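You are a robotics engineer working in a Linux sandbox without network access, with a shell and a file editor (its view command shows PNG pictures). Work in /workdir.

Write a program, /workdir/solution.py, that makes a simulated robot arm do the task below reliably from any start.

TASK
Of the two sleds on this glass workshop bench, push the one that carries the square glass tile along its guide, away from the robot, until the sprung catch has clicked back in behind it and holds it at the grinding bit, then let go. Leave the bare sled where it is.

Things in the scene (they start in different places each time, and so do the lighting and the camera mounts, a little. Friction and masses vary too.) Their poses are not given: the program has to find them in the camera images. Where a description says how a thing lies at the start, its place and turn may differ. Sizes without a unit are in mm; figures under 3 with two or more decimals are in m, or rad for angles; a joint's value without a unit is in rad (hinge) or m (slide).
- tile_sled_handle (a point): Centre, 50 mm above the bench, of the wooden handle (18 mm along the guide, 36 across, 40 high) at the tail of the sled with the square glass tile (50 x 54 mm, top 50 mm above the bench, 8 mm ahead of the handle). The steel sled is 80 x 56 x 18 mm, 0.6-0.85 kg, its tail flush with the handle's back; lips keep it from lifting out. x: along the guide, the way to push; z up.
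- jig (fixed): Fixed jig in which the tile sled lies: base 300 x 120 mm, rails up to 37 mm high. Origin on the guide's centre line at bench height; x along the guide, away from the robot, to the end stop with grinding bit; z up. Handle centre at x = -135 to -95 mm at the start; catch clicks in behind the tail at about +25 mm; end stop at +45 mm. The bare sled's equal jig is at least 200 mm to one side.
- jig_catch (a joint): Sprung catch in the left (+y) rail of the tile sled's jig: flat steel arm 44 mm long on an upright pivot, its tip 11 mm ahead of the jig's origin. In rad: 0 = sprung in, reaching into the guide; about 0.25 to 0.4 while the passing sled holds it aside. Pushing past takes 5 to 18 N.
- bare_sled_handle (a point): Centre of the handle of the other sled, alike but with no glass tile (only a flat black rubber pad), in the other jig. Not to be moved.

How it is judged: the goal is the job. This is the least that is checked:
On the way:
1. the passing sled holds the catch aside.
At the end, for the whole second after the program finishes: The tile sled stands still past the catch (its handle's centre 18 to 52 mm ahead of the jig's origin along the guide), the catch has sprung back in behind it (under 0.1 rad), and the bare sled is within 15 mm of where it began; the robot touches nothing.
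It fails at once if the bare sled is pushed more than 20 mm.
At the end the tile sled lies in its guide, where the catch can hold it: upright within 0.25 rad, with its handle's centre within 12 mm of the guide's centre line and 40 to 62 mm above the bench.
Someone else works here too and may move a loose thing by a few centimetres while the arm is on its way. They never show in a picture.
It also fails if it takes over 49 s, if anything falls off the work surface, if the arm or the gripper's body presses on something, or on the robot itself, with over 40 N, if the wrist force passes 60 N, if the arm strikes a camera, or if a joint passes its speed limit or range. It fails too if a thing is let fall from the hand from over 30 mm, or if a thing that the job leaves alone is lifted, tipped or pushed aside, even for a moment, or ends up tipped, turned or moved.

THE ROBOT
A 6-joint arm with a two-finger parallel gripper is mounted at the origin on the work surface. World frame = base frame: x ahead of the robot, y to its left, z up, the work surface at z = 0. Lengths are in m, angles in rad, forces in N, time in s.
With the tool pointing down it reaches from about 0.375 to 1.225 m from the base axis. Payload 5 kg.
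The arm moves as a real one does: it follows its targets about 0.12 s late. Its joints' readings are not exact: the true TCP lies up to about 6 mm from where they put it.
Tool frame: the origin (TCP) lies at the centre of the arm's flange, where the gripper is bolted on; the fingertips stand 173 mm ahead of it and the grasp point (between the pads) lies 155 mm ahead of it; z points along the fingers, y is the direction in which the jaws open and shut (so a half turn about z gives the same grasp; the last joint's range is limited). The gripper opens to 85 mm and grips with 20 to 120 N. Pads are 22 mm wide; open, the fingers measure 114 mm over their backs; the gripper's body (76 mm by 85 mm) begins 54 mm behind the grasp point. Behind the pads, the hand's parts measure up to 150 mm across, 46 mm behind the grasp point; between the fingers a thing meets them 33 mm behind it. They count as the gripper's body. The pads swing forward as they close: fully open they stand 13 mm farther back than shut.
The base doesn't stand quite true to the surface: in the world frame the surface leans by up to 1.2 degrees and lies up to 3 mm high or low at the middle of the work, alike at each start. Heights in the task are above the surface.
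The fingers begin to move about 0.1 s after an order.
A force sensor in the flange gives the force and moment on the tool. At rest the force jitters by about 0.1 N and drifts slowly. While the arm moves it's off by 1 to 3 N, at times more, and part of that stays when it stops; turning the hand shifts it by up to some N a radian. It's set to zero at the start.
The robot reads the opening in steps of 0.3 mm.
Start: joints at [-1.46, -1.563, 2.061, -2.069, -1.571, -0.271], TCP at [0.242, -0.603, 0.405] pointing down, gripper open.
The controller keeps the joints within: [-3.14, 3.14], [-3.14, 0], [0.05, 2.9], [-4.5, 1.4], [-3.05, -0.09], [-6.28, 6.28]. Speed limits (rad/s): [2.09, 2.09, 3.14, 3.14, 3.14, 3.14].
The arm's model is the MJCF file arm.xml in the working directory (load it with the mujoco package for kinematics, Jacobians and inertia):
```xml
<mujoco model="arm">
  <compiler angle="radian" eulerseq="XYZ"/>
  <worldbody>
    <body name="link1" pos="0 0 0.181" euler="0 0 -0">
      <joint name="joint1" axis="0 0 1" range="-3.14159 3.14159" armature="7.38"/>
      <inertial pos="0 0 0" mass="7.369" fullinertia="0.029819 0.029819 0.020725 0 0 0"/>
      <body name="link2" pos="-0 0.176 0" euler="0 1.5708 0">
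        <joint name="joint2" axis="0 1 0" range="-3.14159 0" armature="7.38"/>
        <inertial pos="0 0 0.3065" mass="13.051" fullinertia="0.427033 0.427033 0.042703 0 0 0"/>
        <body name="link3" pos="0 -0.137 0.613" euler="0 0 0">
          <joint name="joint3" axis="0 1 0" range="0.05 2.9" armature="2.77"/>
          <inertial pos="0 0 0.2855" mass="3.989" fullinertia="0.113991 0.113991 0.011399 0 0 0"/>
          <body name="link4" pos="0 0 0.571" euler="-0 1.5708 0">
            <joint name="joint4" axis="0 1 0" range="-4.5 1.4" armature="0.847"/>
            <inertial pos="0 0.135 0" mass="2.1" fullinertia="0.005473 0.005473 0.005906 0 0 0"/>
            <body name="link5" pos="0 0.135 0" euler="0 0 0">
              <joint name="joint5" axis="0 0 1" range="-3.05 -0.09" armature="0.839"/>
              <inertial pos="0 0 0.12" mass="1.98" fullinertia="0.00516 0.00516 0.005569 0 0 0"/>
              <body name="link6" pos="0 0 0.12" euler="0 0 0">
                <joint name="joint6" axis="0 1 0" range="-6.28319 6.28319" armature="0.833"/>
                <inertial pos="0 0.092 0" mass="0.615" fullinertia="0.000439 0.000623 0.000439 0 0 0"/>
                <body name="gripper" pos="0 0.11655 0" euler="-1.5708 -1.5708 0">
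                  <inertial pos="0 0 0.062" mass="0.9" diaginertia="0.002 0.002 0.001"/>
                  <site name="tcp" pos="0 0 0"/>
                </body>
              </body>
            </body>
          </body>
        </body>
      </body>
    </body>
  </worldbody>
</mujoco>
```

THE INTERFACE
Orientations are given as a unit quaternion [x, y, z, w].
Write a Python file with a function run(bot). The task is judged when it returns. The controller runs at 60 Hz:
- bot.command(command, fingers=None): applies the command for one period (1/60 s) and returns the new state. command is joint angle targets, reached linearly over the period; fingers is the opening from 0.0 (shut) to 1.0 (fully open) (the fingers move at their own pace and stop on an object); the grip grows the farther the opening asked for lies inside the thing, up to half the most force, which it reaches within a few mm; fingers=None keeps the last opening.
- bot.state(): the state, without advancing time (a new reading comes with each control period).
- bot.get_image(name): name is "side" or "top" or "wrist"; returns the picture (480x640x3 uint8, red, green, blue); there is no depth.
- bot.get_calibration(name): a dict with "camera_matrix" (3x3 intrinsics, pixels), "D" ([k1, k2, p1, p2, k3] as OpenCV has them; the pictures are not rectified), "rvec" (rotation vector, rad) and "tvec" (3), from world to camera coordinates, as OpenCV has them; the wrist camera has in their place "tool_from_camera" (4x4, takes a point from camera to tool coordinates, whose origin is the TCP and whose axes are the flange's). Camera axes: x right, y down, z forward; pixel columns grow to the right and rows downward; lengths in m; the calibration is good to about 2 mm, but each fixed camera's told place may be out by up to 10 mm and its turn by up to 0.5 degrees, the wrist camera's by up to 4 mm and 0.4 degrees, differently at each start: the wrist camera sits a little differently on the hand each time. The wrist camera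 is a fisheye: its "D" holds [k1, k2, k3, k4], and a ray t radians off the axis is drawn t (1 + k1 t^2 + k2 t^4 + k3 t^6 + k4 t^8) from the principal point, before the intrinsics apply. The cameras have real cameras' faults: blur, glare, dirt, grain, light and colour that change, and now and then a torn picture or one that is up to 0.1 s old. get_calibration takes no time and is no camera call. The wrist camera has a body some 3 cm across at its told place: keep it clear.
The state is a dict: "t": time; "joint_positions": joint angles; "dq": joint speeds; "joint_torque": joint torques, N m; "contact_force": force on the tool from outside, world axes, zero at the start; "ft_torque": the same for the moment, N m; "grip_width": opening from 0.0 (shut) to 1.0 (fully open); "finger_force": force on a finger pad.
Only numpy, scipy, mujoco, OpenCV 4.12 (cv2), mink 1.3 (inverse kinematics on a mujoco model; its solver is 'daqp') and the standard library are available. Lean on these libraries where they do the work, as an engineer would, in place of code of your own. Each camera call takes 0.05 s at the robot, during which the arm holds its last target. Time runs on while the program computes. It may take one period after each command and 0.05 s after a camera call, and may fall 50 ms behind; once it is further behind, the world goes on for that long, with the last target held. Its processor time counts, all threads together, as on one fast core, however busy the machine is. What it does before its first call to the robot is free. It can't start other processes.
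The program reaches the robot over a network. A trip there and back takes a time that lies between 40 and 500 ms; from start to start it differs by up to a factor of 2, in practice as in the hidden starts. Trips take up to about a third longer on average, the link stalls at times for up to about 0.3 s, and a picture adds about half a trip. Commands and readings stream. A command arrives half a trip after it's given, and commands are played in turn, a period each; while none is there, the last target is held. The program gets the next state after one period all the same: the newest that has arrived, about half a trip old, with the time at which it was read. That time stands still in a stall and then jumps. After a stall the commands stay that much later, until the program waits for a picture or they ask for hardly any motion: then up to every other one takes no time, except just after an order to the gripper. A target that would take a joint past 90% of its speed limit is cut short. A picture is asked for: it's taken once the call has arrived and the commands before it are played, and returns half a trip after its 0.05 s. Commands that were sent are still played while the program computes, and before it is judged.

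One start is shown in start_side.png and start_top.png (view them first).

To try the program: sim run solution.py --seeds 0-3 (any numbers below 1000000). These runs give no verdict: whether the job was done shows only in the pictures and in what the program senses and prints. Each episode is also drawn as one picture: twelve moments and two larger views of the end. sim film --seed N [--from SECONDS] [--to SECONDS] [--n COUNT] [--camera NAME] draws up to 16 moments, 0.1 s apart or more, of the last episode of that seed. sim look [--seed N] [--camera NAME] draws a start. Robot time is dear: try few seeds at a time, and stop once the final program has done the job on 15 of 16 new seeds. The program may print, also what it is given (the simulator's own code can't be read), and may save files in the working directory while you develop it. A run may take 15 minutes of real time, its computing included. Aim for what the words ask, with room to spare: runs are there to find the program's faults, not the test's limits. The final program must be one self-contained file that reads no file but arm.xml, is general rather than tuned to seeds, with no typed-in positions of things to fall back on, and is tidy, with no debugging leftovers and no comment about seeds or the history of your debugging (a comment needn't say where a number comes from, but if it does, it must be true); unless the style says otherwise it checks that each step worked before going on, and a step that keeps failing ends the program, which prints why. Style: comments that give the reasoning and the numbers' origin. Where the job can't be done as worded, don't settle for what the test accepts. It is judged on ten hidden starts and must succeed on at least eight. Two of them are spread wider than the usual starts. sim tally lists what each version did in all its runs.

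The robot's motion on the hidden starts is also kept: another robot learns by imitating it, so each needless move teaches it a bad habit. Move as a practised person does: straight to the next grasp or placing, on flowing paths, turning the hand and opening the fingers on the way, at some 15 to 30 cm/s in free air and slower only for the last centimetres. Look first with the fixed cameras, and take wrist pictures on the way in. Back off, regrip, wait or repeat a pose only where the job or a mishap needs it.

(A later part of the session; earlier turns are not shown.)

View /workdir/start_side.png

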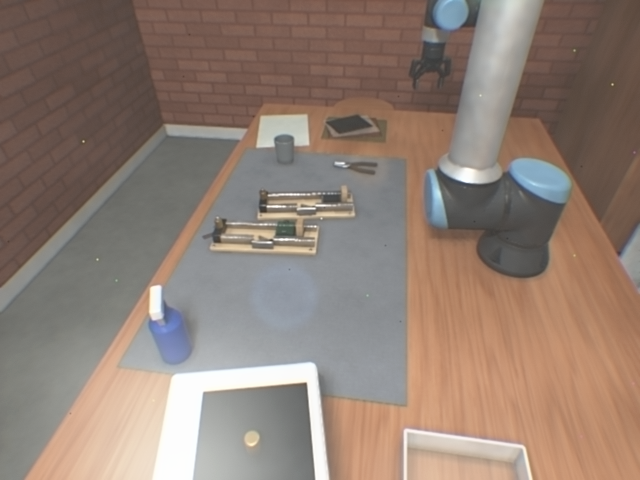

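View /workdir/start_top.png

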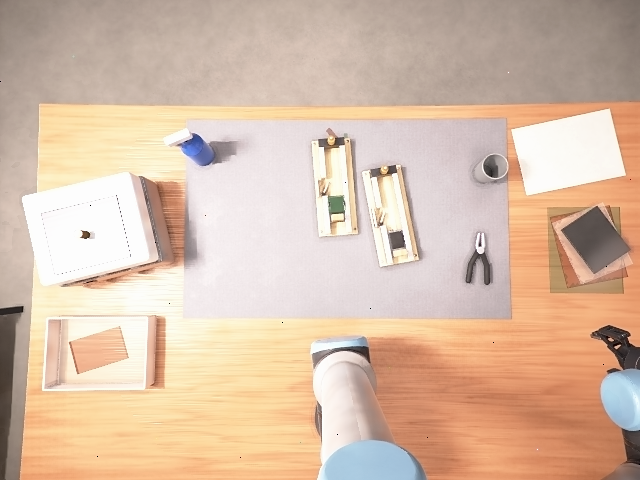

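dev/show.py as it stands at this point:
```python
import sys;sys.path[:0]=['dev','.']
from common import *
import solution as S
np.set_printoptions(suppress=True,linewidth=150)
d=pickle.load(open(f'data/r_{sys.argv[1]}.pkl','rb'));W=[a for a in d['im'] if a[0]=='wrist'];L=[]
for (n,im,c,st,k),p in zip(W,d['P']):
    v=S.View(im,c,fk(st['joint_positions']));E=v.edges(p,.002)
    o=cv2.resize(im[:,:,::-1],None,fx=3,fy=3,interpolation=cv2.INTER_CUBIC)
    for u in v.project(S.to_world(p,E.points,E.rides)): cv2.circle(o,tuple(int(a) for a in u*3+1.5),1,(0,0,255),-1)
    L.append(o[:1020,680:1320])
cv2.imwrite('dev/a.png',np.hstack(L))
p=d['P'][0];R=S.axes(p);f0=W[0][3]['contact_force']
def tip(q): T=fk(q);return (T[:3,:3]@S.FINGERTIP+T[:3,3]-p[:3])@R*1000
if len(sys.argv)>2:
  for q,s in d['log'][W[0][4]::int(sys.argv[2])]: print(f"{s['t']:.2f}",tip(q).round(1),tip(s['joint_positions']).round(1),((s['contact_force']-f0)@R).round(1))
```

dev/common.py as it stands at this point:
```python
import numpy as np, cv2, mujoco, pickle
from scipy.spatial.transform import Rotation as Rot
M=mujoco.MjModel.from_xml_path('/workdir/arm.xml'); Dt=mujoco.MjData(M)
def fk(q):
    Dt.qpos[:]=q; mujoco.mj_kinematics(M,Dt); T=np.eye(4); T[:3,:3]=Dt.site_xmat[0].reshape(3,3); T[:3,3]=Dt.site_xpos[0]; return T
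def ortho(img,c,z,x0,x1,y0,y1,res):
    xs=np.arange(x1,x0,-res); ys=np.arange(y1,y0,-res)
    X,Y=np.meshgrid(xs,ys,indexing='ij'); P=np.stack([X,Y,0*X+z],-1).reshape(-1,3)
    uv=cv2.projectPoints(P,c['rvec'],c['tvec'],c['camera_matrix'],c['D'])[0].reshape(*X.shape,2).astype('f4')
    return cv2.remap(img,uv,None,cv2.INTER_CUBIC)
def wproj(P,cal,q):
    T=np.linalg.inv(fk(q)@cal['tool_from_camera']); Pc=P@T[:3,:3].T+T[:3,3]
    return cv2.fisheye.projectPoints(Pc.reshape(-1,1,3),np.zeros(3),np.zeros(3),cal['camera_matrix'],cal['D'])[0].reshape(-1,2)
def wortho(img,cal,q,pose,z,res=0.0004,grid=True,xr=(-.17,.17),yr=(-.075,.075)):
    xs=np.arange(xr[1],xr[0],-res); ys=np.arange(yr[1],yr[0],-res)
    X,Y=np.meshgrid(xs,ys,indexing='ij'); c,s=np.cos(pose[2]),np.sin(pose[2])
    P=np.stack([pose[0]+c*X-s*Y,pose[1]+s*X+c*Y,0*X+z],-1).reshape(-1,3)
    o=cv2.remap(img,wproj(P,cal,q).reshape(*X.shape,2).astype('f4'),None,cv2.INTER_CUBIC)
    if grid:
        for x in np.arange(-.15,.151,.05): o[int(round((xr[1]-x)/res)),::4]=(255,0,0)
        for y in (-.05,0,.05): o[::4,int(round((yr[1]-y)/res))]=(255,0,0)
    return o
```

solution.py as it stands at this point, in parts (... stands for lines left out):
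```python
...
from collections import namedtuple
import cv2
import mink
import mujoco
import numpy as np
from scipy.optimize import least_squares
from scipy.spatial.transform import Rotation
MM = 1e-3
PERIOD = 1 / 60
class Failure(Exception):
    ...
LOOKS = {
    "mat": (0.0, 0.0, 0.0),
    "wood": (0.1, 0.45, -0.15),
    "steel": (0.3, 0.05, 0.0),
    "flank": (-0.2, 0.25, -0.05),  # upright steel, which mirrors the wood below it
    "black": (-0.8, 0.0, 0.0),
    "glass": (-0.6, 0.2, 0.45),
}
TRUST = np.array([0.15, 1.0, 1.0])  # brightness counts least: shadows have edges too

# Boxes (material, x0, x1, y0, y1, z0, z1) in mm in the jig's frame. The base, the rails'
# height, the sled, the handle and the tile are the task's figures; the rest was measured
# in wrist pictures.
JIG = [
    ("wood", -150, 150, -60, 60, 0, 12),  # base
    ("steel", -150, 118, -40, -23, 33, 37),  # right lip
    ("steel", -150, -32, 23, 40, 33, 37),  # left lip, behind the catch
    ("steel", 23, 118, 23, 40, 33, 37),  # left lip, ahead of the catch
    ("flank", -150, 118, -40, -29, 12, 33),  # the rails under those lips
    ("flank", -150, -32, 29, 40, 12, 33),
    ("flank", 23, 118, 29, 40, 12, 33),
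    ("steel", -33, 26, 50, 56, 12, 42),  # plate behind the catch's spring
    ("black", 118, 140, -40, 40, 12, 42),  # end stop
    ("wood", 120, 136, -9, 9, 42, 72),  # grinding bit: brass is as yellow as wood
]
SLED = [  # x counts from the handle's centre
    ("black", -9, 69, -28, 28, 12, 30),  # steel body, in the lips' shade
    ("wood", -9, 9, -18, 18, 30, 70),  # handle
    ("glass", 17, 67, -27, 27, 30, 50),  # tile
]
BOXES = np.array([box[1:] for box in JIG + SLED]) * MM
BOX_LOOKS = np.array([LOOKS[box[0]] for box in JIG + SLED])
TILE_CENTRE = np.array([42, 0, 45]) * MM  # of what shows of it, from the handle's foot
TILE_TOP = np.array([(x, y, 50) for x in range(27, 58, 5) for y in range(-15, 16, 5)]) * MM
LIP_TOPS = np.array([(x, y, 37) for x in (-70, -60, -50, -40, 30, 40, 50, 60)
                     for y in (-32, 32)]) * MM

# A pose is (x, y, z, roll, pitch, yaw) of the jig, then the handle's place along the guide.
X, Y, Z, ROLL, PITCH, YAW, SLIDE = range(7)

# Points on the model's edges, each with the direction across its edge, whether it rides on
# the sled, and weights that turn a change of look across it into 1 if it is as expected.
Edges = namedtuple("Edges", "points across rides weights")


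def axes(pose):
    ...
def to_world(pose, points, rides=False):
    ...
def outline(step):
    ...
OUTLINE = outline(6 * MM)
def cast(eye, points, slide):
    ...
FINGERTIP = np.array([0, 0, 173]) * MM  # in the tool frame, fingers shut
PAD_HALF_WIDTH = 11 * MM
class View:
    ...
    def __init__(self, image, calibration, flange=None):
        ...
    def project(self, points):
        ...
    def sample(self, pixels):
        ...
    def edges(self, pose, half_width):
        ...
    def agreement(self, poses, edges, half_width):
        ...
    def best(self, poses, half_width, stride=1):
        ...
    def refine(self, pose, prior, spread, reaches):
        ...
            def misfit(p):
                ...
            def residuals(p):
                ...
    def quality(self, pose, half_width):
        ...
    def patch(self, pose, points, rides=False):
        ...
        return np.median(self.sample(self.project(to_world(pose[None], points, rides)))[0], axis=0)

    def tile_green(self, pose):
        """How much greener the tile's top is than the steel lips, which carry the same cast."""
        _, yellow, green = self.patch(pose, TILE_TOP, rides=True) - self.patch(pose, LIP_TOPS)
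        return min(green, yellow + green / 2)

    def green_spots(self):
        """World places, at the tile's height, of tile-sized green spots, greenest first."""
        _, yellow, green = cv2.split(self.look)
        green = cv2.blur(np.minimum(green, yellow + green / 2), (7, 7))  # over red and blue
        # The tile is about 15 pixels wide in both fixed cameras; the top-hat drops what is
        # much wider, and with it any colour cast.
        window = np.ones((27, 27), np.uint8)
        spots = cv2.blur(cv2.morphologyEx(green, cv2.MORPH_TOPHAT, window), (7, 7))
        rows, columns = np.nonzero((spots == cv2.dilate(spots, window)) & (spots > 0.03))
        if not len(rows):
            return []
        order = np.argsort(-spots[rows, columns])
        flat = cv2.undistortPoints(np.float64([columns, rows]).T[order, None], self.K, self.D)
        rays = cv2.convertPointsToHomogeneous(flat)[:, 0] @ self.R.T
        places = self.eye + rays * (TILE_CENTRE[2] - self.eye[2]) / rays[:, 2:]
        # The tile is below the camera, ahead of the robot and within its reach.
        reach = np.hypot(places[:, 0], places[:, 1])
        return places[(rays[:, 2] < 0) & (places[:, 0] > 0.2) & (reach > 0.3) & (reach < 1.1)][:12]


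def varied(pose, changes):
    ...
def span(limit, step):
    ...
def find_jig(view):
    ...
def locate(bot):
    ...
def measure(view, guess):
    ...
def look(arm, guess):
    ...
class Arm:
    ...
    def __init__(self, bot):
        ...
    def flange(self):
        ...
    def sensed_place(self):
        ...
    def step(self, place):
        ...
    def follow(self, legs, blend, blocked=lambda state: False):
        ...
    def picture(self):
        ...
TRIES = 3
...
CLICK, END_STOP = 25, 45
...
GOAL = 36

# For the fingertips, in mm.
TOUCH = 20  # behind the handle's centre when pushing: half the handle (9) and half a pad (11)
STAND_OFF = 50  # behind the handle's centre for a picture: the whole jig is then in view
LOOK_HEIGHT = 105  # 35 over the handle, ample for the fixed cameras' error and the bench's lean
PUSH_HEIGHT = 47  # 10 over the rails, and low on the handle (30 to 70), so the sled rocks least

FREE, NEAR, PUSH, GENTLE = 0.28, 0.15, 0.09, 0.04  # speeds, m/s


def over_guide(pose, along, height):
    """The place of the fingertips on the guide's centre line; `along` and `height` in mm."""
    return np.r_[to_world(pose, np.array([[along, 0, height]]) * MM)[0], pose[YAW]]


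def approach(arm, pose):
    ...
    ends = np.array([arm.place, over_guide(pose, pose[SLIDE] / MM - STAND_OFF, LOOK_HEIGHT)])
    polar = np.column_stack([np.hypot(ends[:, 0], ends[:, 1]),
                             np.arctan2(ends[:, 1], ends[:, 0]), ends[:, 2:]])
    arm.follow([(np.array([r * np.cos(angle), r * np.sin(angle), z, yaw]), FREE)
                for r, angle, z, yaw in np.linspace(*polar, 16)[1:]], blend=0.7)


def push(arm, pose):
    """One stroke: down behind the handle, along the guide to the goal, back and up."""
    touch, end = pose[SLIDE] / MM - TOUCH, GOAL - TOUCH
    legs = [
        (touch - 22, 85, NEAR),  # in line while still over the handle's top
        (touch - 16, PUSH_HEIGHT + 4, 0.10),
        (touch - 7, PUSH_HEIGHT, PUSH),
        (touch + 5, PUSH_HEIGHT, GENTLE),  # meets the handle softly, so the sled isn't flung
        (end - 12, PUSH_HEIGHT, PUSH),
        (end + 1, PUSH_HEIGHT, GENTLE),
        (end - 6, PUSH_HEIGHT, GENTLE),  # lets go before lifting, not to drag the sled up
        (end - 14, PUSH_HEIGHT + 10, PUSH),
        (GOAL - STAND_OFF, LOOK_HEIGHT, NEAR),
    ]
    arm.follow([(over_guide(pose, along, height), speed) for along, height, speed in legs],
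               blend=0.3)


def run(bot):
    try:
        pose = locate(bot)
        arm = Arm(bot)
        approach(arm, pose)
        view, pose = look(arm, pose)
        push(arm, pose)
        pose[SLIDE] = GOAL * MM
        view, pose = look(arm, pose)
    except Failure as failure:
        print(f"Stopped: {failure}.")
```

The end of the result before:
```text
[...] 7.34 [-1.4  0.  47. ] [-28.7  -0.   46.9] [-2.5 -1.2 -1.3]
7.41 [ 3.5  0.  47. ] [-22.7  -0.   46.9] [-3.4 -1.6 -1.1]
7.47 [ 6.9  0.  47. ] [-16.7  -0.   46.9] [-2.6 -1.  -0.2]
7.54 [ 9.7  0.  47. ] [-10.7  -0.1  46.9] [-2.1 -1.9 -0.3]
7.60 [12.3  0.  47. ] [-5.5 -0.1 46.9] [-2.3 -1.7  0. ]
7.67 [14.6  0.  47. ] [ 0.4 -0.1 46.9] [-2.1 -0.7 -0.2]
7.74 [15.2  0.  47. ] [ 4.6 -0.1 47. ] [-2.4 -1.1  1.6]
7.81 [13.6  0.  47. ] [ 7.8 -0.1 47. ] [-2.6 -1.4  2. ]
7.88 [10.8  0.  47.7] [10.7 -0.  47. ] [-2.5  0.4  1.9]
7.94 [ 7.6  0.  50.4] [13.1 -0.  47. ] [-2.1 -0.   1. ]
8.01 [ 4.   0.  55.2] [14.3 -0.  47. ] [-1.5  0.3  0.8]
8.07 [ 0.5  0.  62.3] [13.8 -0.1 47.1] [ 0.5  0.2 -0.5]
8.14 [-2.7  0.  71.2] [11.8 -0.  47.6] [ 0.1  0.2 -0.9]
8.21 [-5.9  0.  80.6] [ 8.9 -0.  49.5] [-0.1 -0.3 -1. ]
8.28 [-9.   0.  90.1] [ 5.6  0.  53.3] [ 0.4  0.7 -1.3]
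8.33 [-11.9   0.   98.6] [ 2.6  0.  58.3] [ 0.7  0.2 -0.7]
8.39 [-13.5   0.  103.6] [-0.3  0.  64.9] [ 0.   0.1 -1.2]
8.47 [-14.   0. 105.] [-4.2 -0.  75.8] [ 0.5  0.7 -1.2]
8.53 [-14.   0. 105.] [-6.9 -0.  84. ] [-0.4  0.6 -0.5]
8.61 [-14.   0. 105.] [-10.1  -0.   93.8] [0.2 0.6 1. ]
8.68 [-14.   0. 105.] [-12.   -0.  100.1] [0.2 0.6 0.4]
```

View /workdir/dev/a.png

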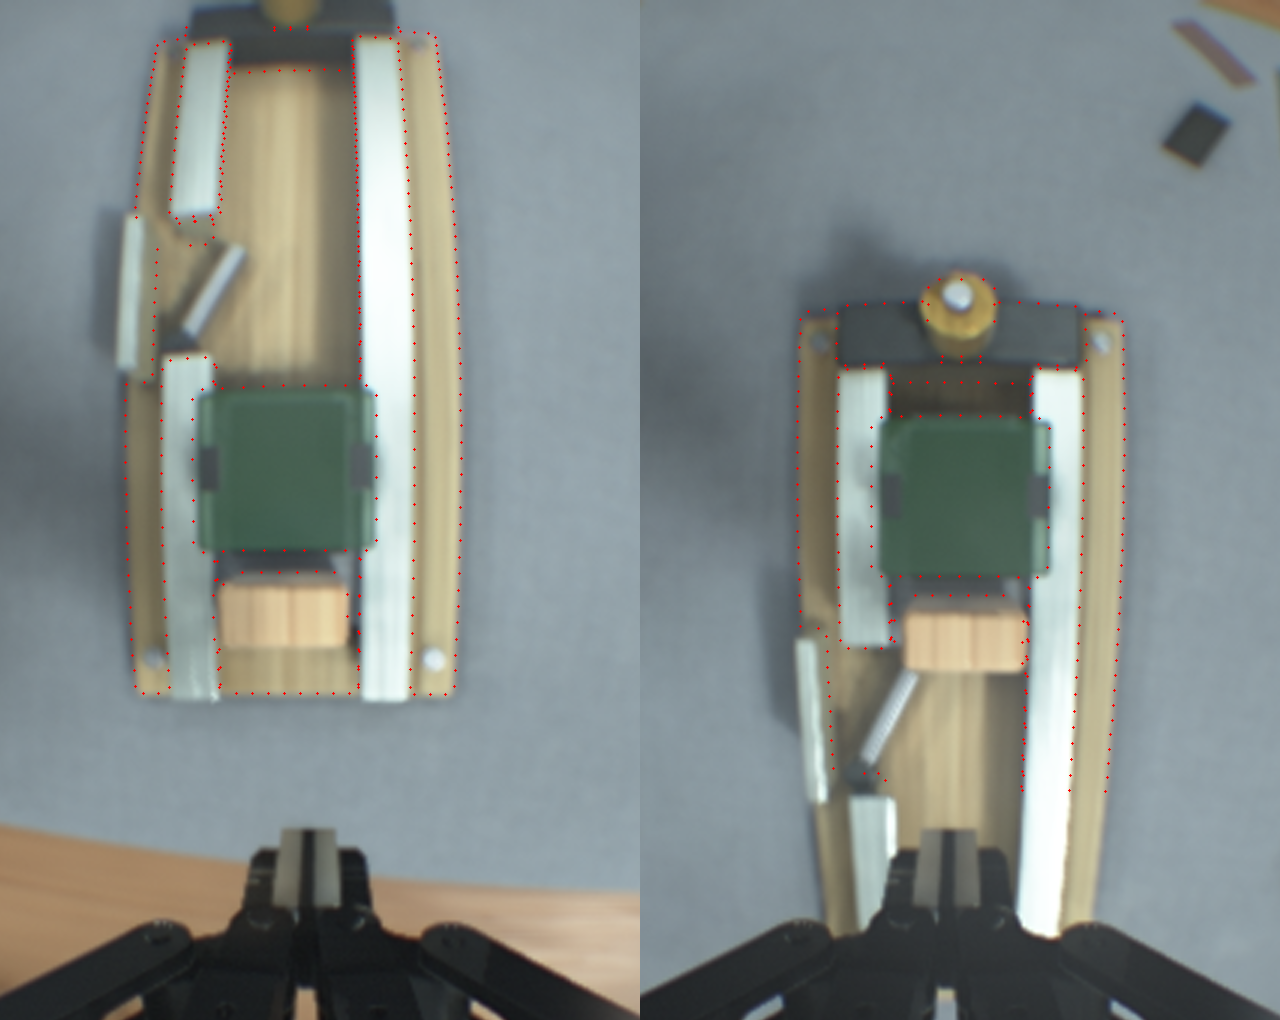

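```bash
cd /workdir; cat > dev/touch.py <<'E'

def run(bot):
    pose=locate(bot); arm=Arm(bot); approach(arm,pose); view,pose=look(arm,pose); s=pose[SLIDE]/MM
    G=lambda a,h: over_guide(pose,a,h)
    def rel(): return ((arm.sensed_place()[:3]-pose[:3])@axes(pose)/MM).round(1)
    def probe(leg,ax,lim):
        for _ in range(25): arm.step(arm.place)
        f0=bot.state()['contact_force'].copy(); k=[0]
        def b(st):
            f=(st['contact_force']-f0)@axes(pose); k[0]+=1
            if abs(f[ax])>lim*.35 and k[0]%5==0: print('  ',rel(),f.round(1))
            return abs(f[ax])>lim
        arm.follow([leg],.1,b)
        for i in range(24):
            st=arm.step(arm.place)
            if i%8==7: print('  hold',rel(),((st['contact_force']-f0)@axes(pose)).round(1))
    arm.follow([(G(s-10,95),.1),(G(s,80),.05)],.3); print('top'); probe((G(s,60),.004),2,3)
    arm.follow([(G(s,85),.1),(G(s-42,85),.1),(G(s-36,47),.1),(G(-8,47),.08),(G(-18,47),.05),(G(-38,105),.15)],.3)
    g=pose.copy(); g[SLIDE]=.012; look(arm,g)
    arm.follow([(G(-28,85),.1),(G(-22,47),.1),(G(16,47),.05)],.3); print('stop'); probe((G(34,47),.004),0,8)
    arm.follow([(G(10,47),.05),(G(-14,105),.15)],.3); g[SLIDE]=.045; look(arm,g)
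E
cat solution.py dev/touch.py dev/rec.py > dev/try.py; sim run dev/try.py --seeds 2
```

```text
seed 2: ran (25.18 s, 0.17 s of it while the program computed)
  peaks (forces smoothed over 0.04 s; joint_speed as a share of its limit): {'wrist_N': 51.75, 'joint_speed': 0.23}
  printed:
    fixed (0.68, '656.6 205.9 -168.0 -109.2')
    fixed (0.5, '658.7 211.6 -180.6 -112.0')
    wrist 648.3 200.9 6.9 -6.7 -7.0 -170.1 -106.1 [0.87 0.7 ] 0.11
    top
      hold [-1.057e+02  1.000e-01  6.760e+01] [-4.6 -1.  14.1]
      hold [-105.3    0.3   67.5] [-6.2 -1.  22.6]
      hold [-105.     0.4   67.4] [-7.6 -1.6 28.1]
    wrist 649.4 200.3 6.3 -1.0 -0.7 -167.8 3.7 [0.84 0.53] 0.11
    stop
       [31.3  0.  47. ] [-4.8 -0.1  4.4]
      hold [31.4  0.1 46.9] [-15.8  -2.3  14.8]
      hold [31.6  0.1 46.9] [-24.6  -3.7  22.8]
      hold [31.7  0.1 46.9] [-33.7  -5.2  31.4]
    wrist 649.5 200.4 6.1 -2.3 2.2 -168.6 46.3 [0.66 0.55] 0.03
    rec 7c3ec [('top', 0.23), ('side', 0.56), ('wrist', 5.38), ('wrist', 14.95), ('wrist', 23.73)]
seed 2 drawn, picture: /workdir/pics/film_15_2.png
1 run
```

```bash
cd /workdir; python3 dev/show.py 7c3ec; python3 -c "
import sys;sys.path[:0]=['dev','.']
from common import *
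import solution as S
L=[]
d=pickle.load(open('data/survey.pkl','rb'));I=[(d['v'][0][0],d['cal'],d['v'][0][1])]
for k in('4469a','7c3ec'):
    I+=[a[1:4] for a in pickle.load(open(f'data/r_{k}.pkl','rb'))['im'] if a[0]=='wrist'][:2]
for im,c,st in I:
    v=S.View(im,c,np.eye(4));o=cv2.resize(im[255:325,300:360,::-1],None,fx=6,fy=6,interpolation=cv2.INTER_CUBIC)
    P=v.project(np.array([(.011,y,z) for y in(-.007,0,.007) for z in (.173,.1355)]));print(P.round(1).tolist(),c['tool_from_camera'][:3,3],st['grip_width'])
    for u in P: cv2.circle(o,tuple(int(a) for a in (u-[300,255])*6+3),2,(0,0,255),-1)
    L.append(o)
cv2.imwrite('dev/b.png',np.hstack(L))"
```

View /workdir/dev/a.png

View /workdir/dev/b.png

```text
[[321.8, 271.8], [319.0, 299.7], [331.3, 271.8], [331.1, 299.8], [340.8, 271.8], [343.1, 299.7]] [0.07988698 0.00046973 0.03081052] 0.0
[[321.8, 271.8], [319.0, 299.7], [331.3, 271.8], [331.1, 299.8], [340.8, 271.8], [343.1, 299.7]] [0.07988698 0.00046973 0.03081052] 0.0
[[321.8, 271.8], [319.0, 299.7], [331.3, 271.8], [331.1, 299.8], [340.8, 271.8], [343.1, 299.7]] [0.07988698 0.00046973 0.03081052] 0.0
[[321.8, 271.8], [319.0, 299.7], [331.3, 271.8], [331.1, 299.8], [340.8, 271.8], [343.1, 299.7]] [0.07988707 0.00046989 0.03081122] 0.0
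[[321.8, 271.8], [319.0, 299.7], [331.3, 271.8], [331.1, 299.8], [340.8, 271.8], [343.1, 299.7]] [0.07988707 0.00046989 0.03081122] 0.0
```

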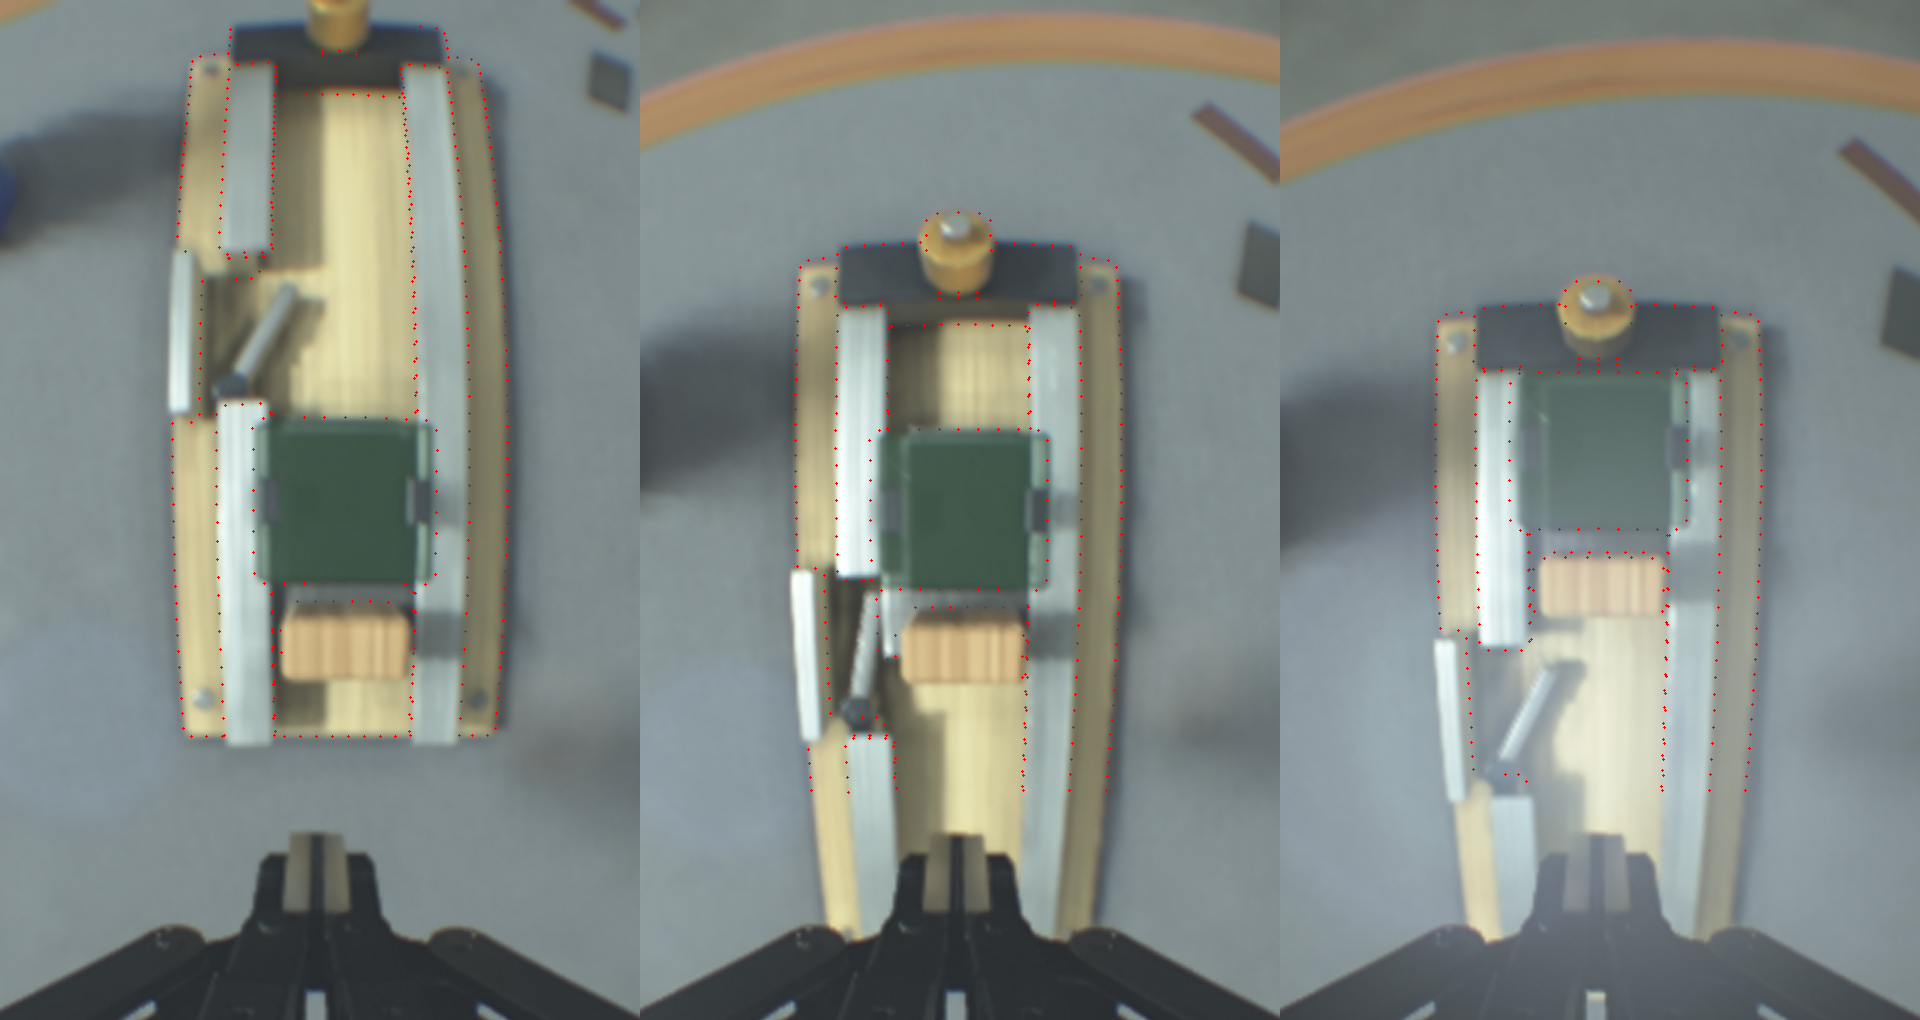

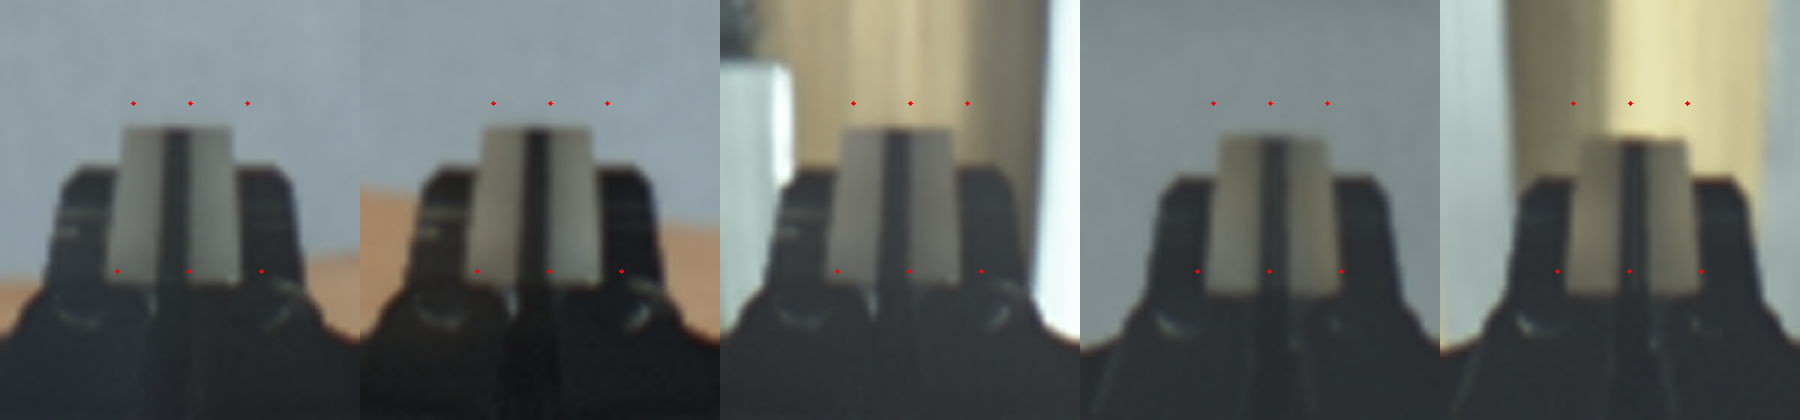

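```bash
cd /workdir; cat > dev/t3.py <<'E'
import sys;sys.path[:0]=['dev','.']
from common import *
import solution as S
I=[]
for k in('4469a','7c3ec'):
    d=pickle.load(open(f'data/r_{k}.pkl','rb'));I+=[(a[1],a[2],a[3],p) for a,p in zip([a for a in d['im'] if a[0]=='wrist'],d['P'])]
rows=[]
for z in (.022,.030):
  L=[]
  for im,c,st,p in I:
    v=S.View(im,c,fk(st['joint_positions']));X,Y=np.meshgrid(np.arange(50,-50,-.2),np.arange(60,-10,-.2),indexing='ij')
    uv=v.project(S.to_world(p,np.stack([X/1e3,Y/1e3,0*X+z],-1).reshape(-1,3))).reshape(*X.shape,2).astype('f4')
    o=cv2.remap(im,uv,None,cv2.INTER_CUBIC);o[::50,::3]=(255,0,0);o[::3,::50]=(255,0,0);L.append(o)
  rows.append(np.hstack(L))
cv2.imwrite('dev/a.png',np.vstack(rows)[...,::-1])
E
python3 dev/t3.py
```

View /workdir/dev/a.png

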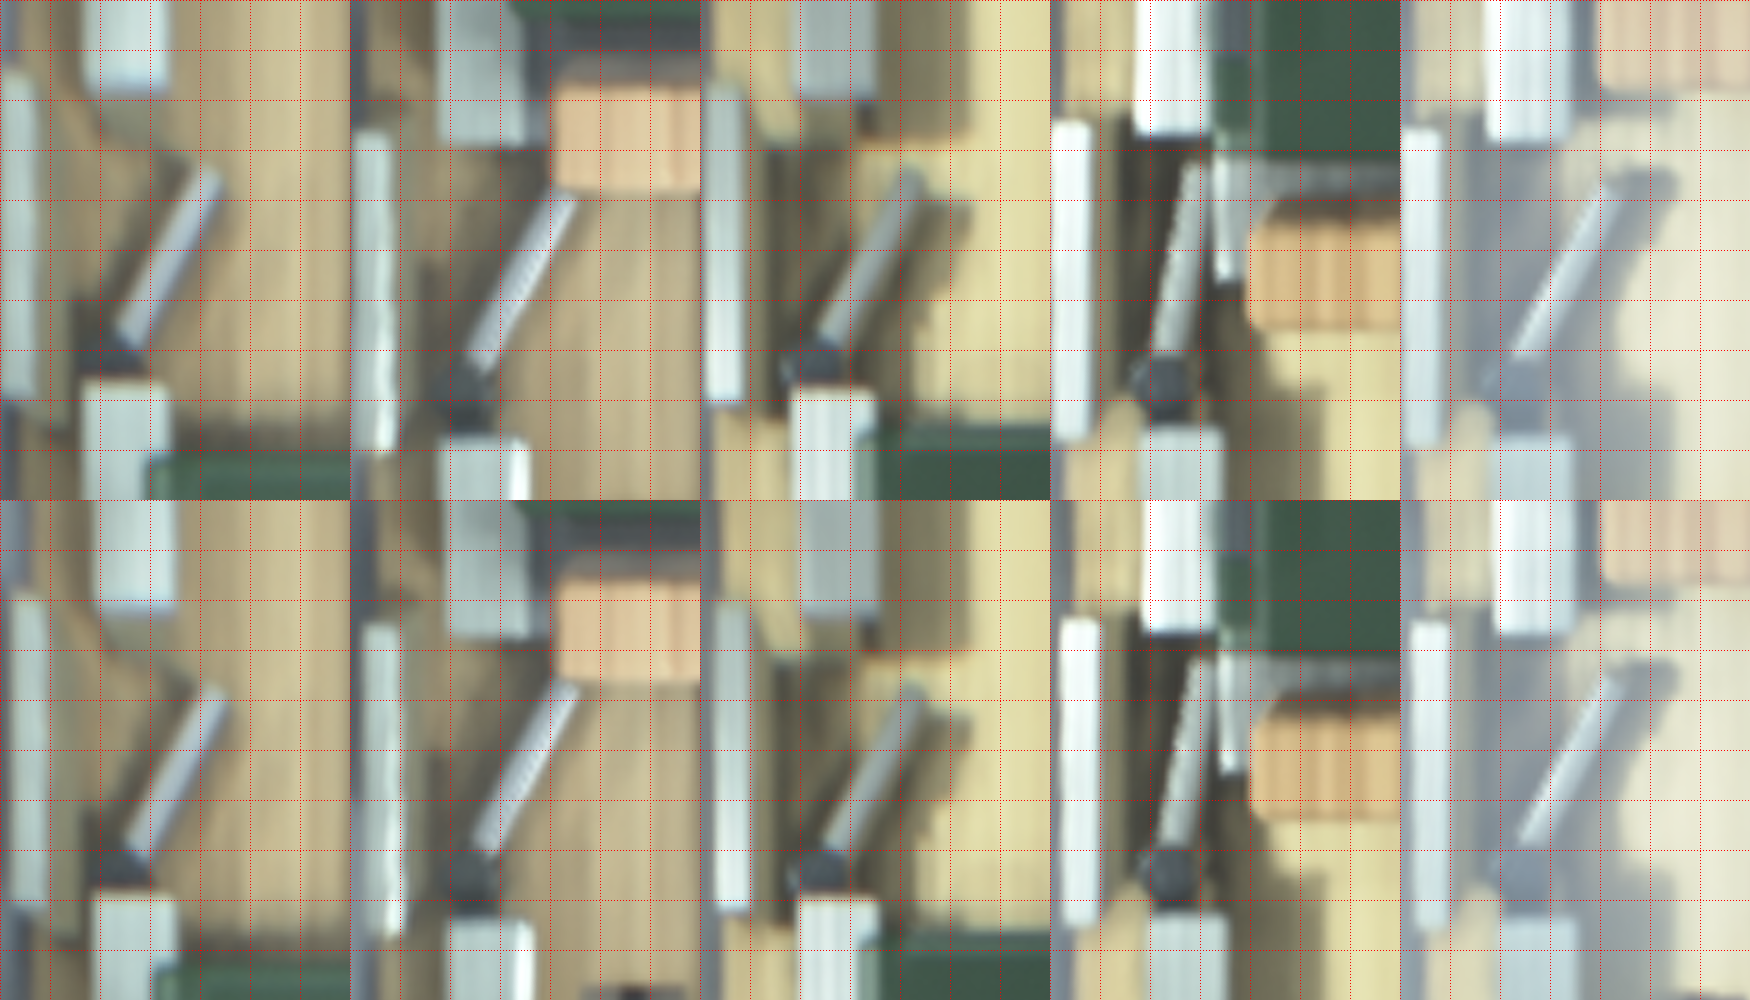

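```bash
cd /workdir; python3 - <<'E'
s=open('solution.py').read()
a=s.index("# Boxes (material"); b=s.index("SLED = [")
s=s[:a]+'''# Boxes (material, x0, x1, y0, y1, z0, z1) in mm in the jig's frame. The sizes of the base,
# the handle and the tile and the rails' height are the task's figures; the rest was measured
# in wrist pictures.
JIG = [
    ("wood", -152, 148, -60, 60, 0, 12),  # base
    ("steel", -152, 116, -40, -23, 33, 37),  # right lip
    ("steel", -152, -34, 23, 40, 33, 37),  # left lip, behind the catch
    ("steel", 21, 116, 23, 40, 33, 37),  # left lip, ahead of the catch
    ("flank", -152, 116, -40, -29, 12, 33),  # the rails under those lips
    ("flank", -152, -34, 29, 40, 12, 33),
    ("flank", 21, 116, 29, 40, 12, 33),
    ("steel", -35, 24, 50, 56, 12, 42),  # plate behind the catch
    ("black", 116, 138, -40, 40, 12, 42),  # end stop
    ("wood", 118, 134, -9, 9, 42, 72),  # grinding bit: brass is as yellow as wood
]
'''+s[b:]
s=s.replace('''
# A pose is (x''','''# The top of the catch's pivot, and the way its arm points when sprung in; measured likewise.
CATCH_PIVOT = np.array([-27, 36.5, 30]) * MM
CATCH_HEADING = -0.49

# A pose is (x''')
s=s.replace('''    def green_spots(self):''','''    def catch_angle(self, pose):
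        """How far the catch is aside: where a bar shows, paler and greyer than beside it."""
        angles = np.arange(-0.2, 0.5, 0.02)
        turns = Rotation.from_euler("z", CATCH_HEADING + angles[:, None]).as_matrix()
        # Along its middle part: the handle can hide the tip.
        bar, left, right = (
            self.sample(self.project(to_world(pose, CATCH_PIVOT + np.array(
                [(x, y, 0) for x in range(14, 36, 2)]) * MM @ turns.transpose(0, 2, 1))))
            .mean(axis=1) @ [0.5, -1, 0] for y in (0, 6, -6))
        return angles[np.minimum(bar - left, bar - right).argmax()]

    def green_spots(self):''')
a=s.index("def push(arm, pose):")
s=s[:a]+'''def push(arm, pose):
    """One stroke: down behind the handle, along the guide to the goal, back and up."""
    def legs(*rows):
        return [(over_guide(pose, along, height), speed) for along, height, speed in rows]

    # The sensor's zero has shifted by some N with the hand's turn, so it is taken anew.
    zero = arm.bot.state()["contact_force"]

    def blocked(state):
        return np.linalg.norm(state["contact_force"] - zero) > FORCE_LIMIT

    touch, end = pose[SLIDE] / MM - TOUCH, GOAL - TOUCH
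    stroke = legs(
        (touch - 30, 85, NEAR),  # in line while still higher than the handle
        (touch - 26, PUSH_HEIGHT + 7, NEAR),  # well behind it, in case it has just been moved
        (touch - 16, PUSH_HEIGHT, NEAR),
        (touch - 5, PUSH_HEIGHT, PUSH),
        (touch + 6, PUSH_HEIGHT, GENTLE),  # meets the handle softly, so the sled isn't flung
        (end - 10, PUSH_HEIGHT, PUSH),
        (end, PUSH_HEIGHT, GENTLE),  # nor does it coast on at the end
    )
    if not arm.follow(stroke, blend=0.3, blocked=blocked):
        # The targets are ahead of the hand by now; the way out starts from where it is.
        print("The hand met something hard and backs off.")
        end, _, height = (arm.sensed_place()[:3] - pose[:3]) @ axes(pose) / MM
        arm.follow(legs((end - 3, height + 3, FREE)), blend=0.1)
    # Backwards first, so that the fingers don't drag the handle up.
    here = (arm.place[:3] - pose[:3]) @ axes(pose) / MM
    arm.follow(legs((end - 10, here[2] + 5, PUSH), (end + TOUCH - STAND_OFF, LOOK_HEIGHT, NEAR)),
               blend=0.3)
    return (end + TOUCH) * MM


def run(bot):
    try:
        pose = locate(bot)
        arm = Arm(bot)
        approach(arm, pose)
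        view, pose = look(arm, pose)
        for _ in range(TRIES):
            pose[SLIDE] = push(arm, pose)
            view, pose = look(arm, pose)
            slide, catch = pose[SLIDE] / MM, view.catch_angle(pose)
            print(f"The handle is at {slide:+.0f} mm and the catch at {catch:.2f} rad.")
            if slide > CLICK and catch < 0.1:
                return
        raise Failure("the catch did not click in behind the sled")
    except Failure as failure:
        print(f"Stopped: {failure}.")
'''
s=s.replace("# speeds, m/s\n","# speeds, m/s\nFORCE_LIMIT = 30  # N: well over the catch's 18 at most, and half of what the wrist may take\n")
open('solution.py','w').write(s)
E
cat > dev/t4.py <<'E'
import sys,glob;sys.path[:0]=['dev','.']
from common import *
import solution as S
np.set_printoptions(suppress=True,linewidth=170)
for f in sorted(glob.glob('data/r_*.pkl')):
    d=pickle.load(open(f,'rb'))
    for a,p in zip([a for a in d['im'] if a[0]=='wrist'],d['P']):
        v=S.View(a[1],a[2],fk(a[3]['joint_positions']));p=S.measure(v,p)
        print(f[7:12],(p*1000).round(1),np.round(v.quality(p,.0025),2),round(v.tile_green(p),2),round(v.catch_angle(p),2))
E
python3 dev/t4.py; cat solution.py dev/rec.py > dev/try.py; sim run dev/try.py --seeds 0,1,3,4,5,6 || sim run dev/try.py --seeds 3-7
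```

```text
4469a [ 524.4  120.7    7.1  -13.7   -4.2  112.6 -115. ] [0.87 0.78] 0.12 -0.06
4469a [526.5 121.2   7.   -6.7   0.8 106.8  29.2] [0.8  0.68] 0.12 -0.02
7c3ec [ 650.2  200.6    6.9   -6.7   -6.9 -170.  -108. ] [0.87 0.7 ] 0.12 -0.0
7c3ec [ 651.4  200.     6.3   -1.1   -0.7 -167.7    1.8] [0.84 0.53] 0.11 0.36
7c3ec [ 651.5  200.1    6.1   -2.2    2.2 -168.6   44.3] [0.66 0.55] 0.03 0.04
seed 0: ran (10.62 s, 0.33 s of it while the program computed)
  peaks (forces smoothed over 0.04 s; joint_speed as a share of its limit): {'wrist_N': 6.96, 'joint_speed': 0.22}
  printed:
    fixed None
    fixed (0.49, '677.4 134.3 -186.6 -97.5')
    wrist 685.0 121.3 9.7 -0.7 -4.7 -196.7 -98.2 [0.8  0.74] 0.15
    wrist 685.8 120.7 10.4 1.7 2.8 -199.0 32.7 [0.72 0.69] 0.14
    The handle is at +33 mm and the catch at 0.04 rad.
    rec 1c187 [('top', 0.21), ('side', 0.67), ('wrist', 5.13), ('wrist', 9.18)]
seed 1: ran (10.07 s, 0.25 s of it while the program computed)
  peaks (forces smoothed over 0.04 s; joint_speed as a share of its limit): {'wrist_N': 4.02, 'joint_speed': 0.21}
  printed:
    fixed (0.46, '634.8 -60.3 179.9 -135.2')
    fixed (0.54, '637.5 -73.3 150.0 -136.5')
    wrist 638.3 -73.1 10.1 -5.8 -5.9 176.5 -131.6 [0.9  0.85] 0.2
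    wrist 639.9 -73.1 9.5 -1.8 0.5 178.6 32.3 [0.79 0.77] 0.19
    The handle is at +32 mm and the catch at 0.06 rad.
    rec ff295 [('top', 0.23), ('side', 0.67), ('wrist', 4.12), ('wrist', 8.61)]
seed 3: ran (10.24 s, 0.23 s of it while the program computed)
  peaks (forces smoothed over 0.04 s; joint_speed as a share of its limit): {'wrist_N': 7.15, 'joint_speed': 0.22}
  printed:
    fixed (0.59, '636.7 -40.3 32.7 -133.4')
    fixed (0.54, '642.2 -39.3 34.1 -137.3')
    wrist 636.0 -37.5 9.9 -7.7 -1.5 31.6 -129.2 [0.88 0.84] 0.18
    wrist 637.9 -37.4 10.1 -2.2 -0.3 30.0 34.6 [0.81 0.76] 0.19
    The handle is at +35 mm and the catch at 0.04 rad.
    rec 4330e [('top', 0.25), ('side', 0.68), ('wrist', 4.32), ('wrist', 8.78)]
seed 4: ran (10.7 s, 0.17 s of it while the program computed)
  peaks (forces smoothed over 0.04 s; joint_speed as a share of its limit): {'wrist_N': 4.59, 'joint_speed': 0.23}
  printed:
    fixed (0.75, '640.2 67.8 -173.8 -116.3')
    fixed (0.51, '641.0 70.1 -172.5 -111.3')
    wrist 648.4 63.4 4.9 -10.5 -5.9 -165.0 -113.4 [0.91 0.9 ] 0.3
    wrist 649.5 62.1 5.4 -5.7 3.5 -171.6 34.6 [0.83 0.87] 0.3
    The handle is at +35 mm and the catch at -0.00 rad.
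    rec 83e31 [('top', 0.24), ('side', 0.66), ('wrist', 4.92), ('wrist', 9.24)]
seed 5: ran (9.39 s, 0.17 s of it while the program computed)
  peaks (forces smoothed over 0.04 s; joint_speed as a share of its limit): {'wrist_N': 4.57, 'joint_speed': 0.2}
  printed:
    fixed (0.5, '592.9 -156.1 -94.2 -97.7')
    fixed (0.4, '598.4 -154.0 -91.6 -96.7')
    wrist 597.3 -161.4 7.9 -7.7 -4.3 -93.3 -95.6 [0.9 0.8] 0.19
    wrist 599.1 -160.9 8.4 -1.6 0.1 -96.2 36.7 [0.84 0.75] 0.21
    The handle is at +37 mm and the catch at 0.02 rad.
    rec 6b43e [('top', 0.26), ('side', 0.67), ('wrist', 3.88), ('wrist', 7.94)]
seed 6: ran (10.88 s, 0.16 s of it while the program computed)
  peaks (forces smoothed over 0.04 s; joint_speed as a share of its limit): {'wrist_N': 6.09, 'joint_speed': 0.24}
  printed:
    fixed (0.59, '614.6 130.2 -48.5 -132.1')
    fixed (0.58, '614.2 130.5 -65.4 -131.6')
    wrist 616.3 128.7 8.9 -4.8 -3.5 -49.5 -129.0 [0.86 0.77] 0.22
    wrist 618.1 127.5 8.2 -2.5 -0.8 -52.3 34.1 [0.71 0.6 ] 0.11
    The handle is at +34 mm and the catch at -0.00 rad.
    rec 87033 [('top', 0.23), ('side', 0.62), ('wrist', 5.03), ('wrist', 9.43)]
seed 0 drawn, picture: /workdir/pics/film_21_0.png
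seed 1 drawn, picture: /workdir/pics/film_21_1.png
seed 3 drawn, picture: /workdir/pics/film_21_3.png
seed 4 drawn, picture: /workdir/pics/film_21_4.png
seed 5 drawn, picture: /workdir/pics/film_21_5.png
seed 6 drawn, picture: /workdir/pics/film_21_6.png
6 run
```

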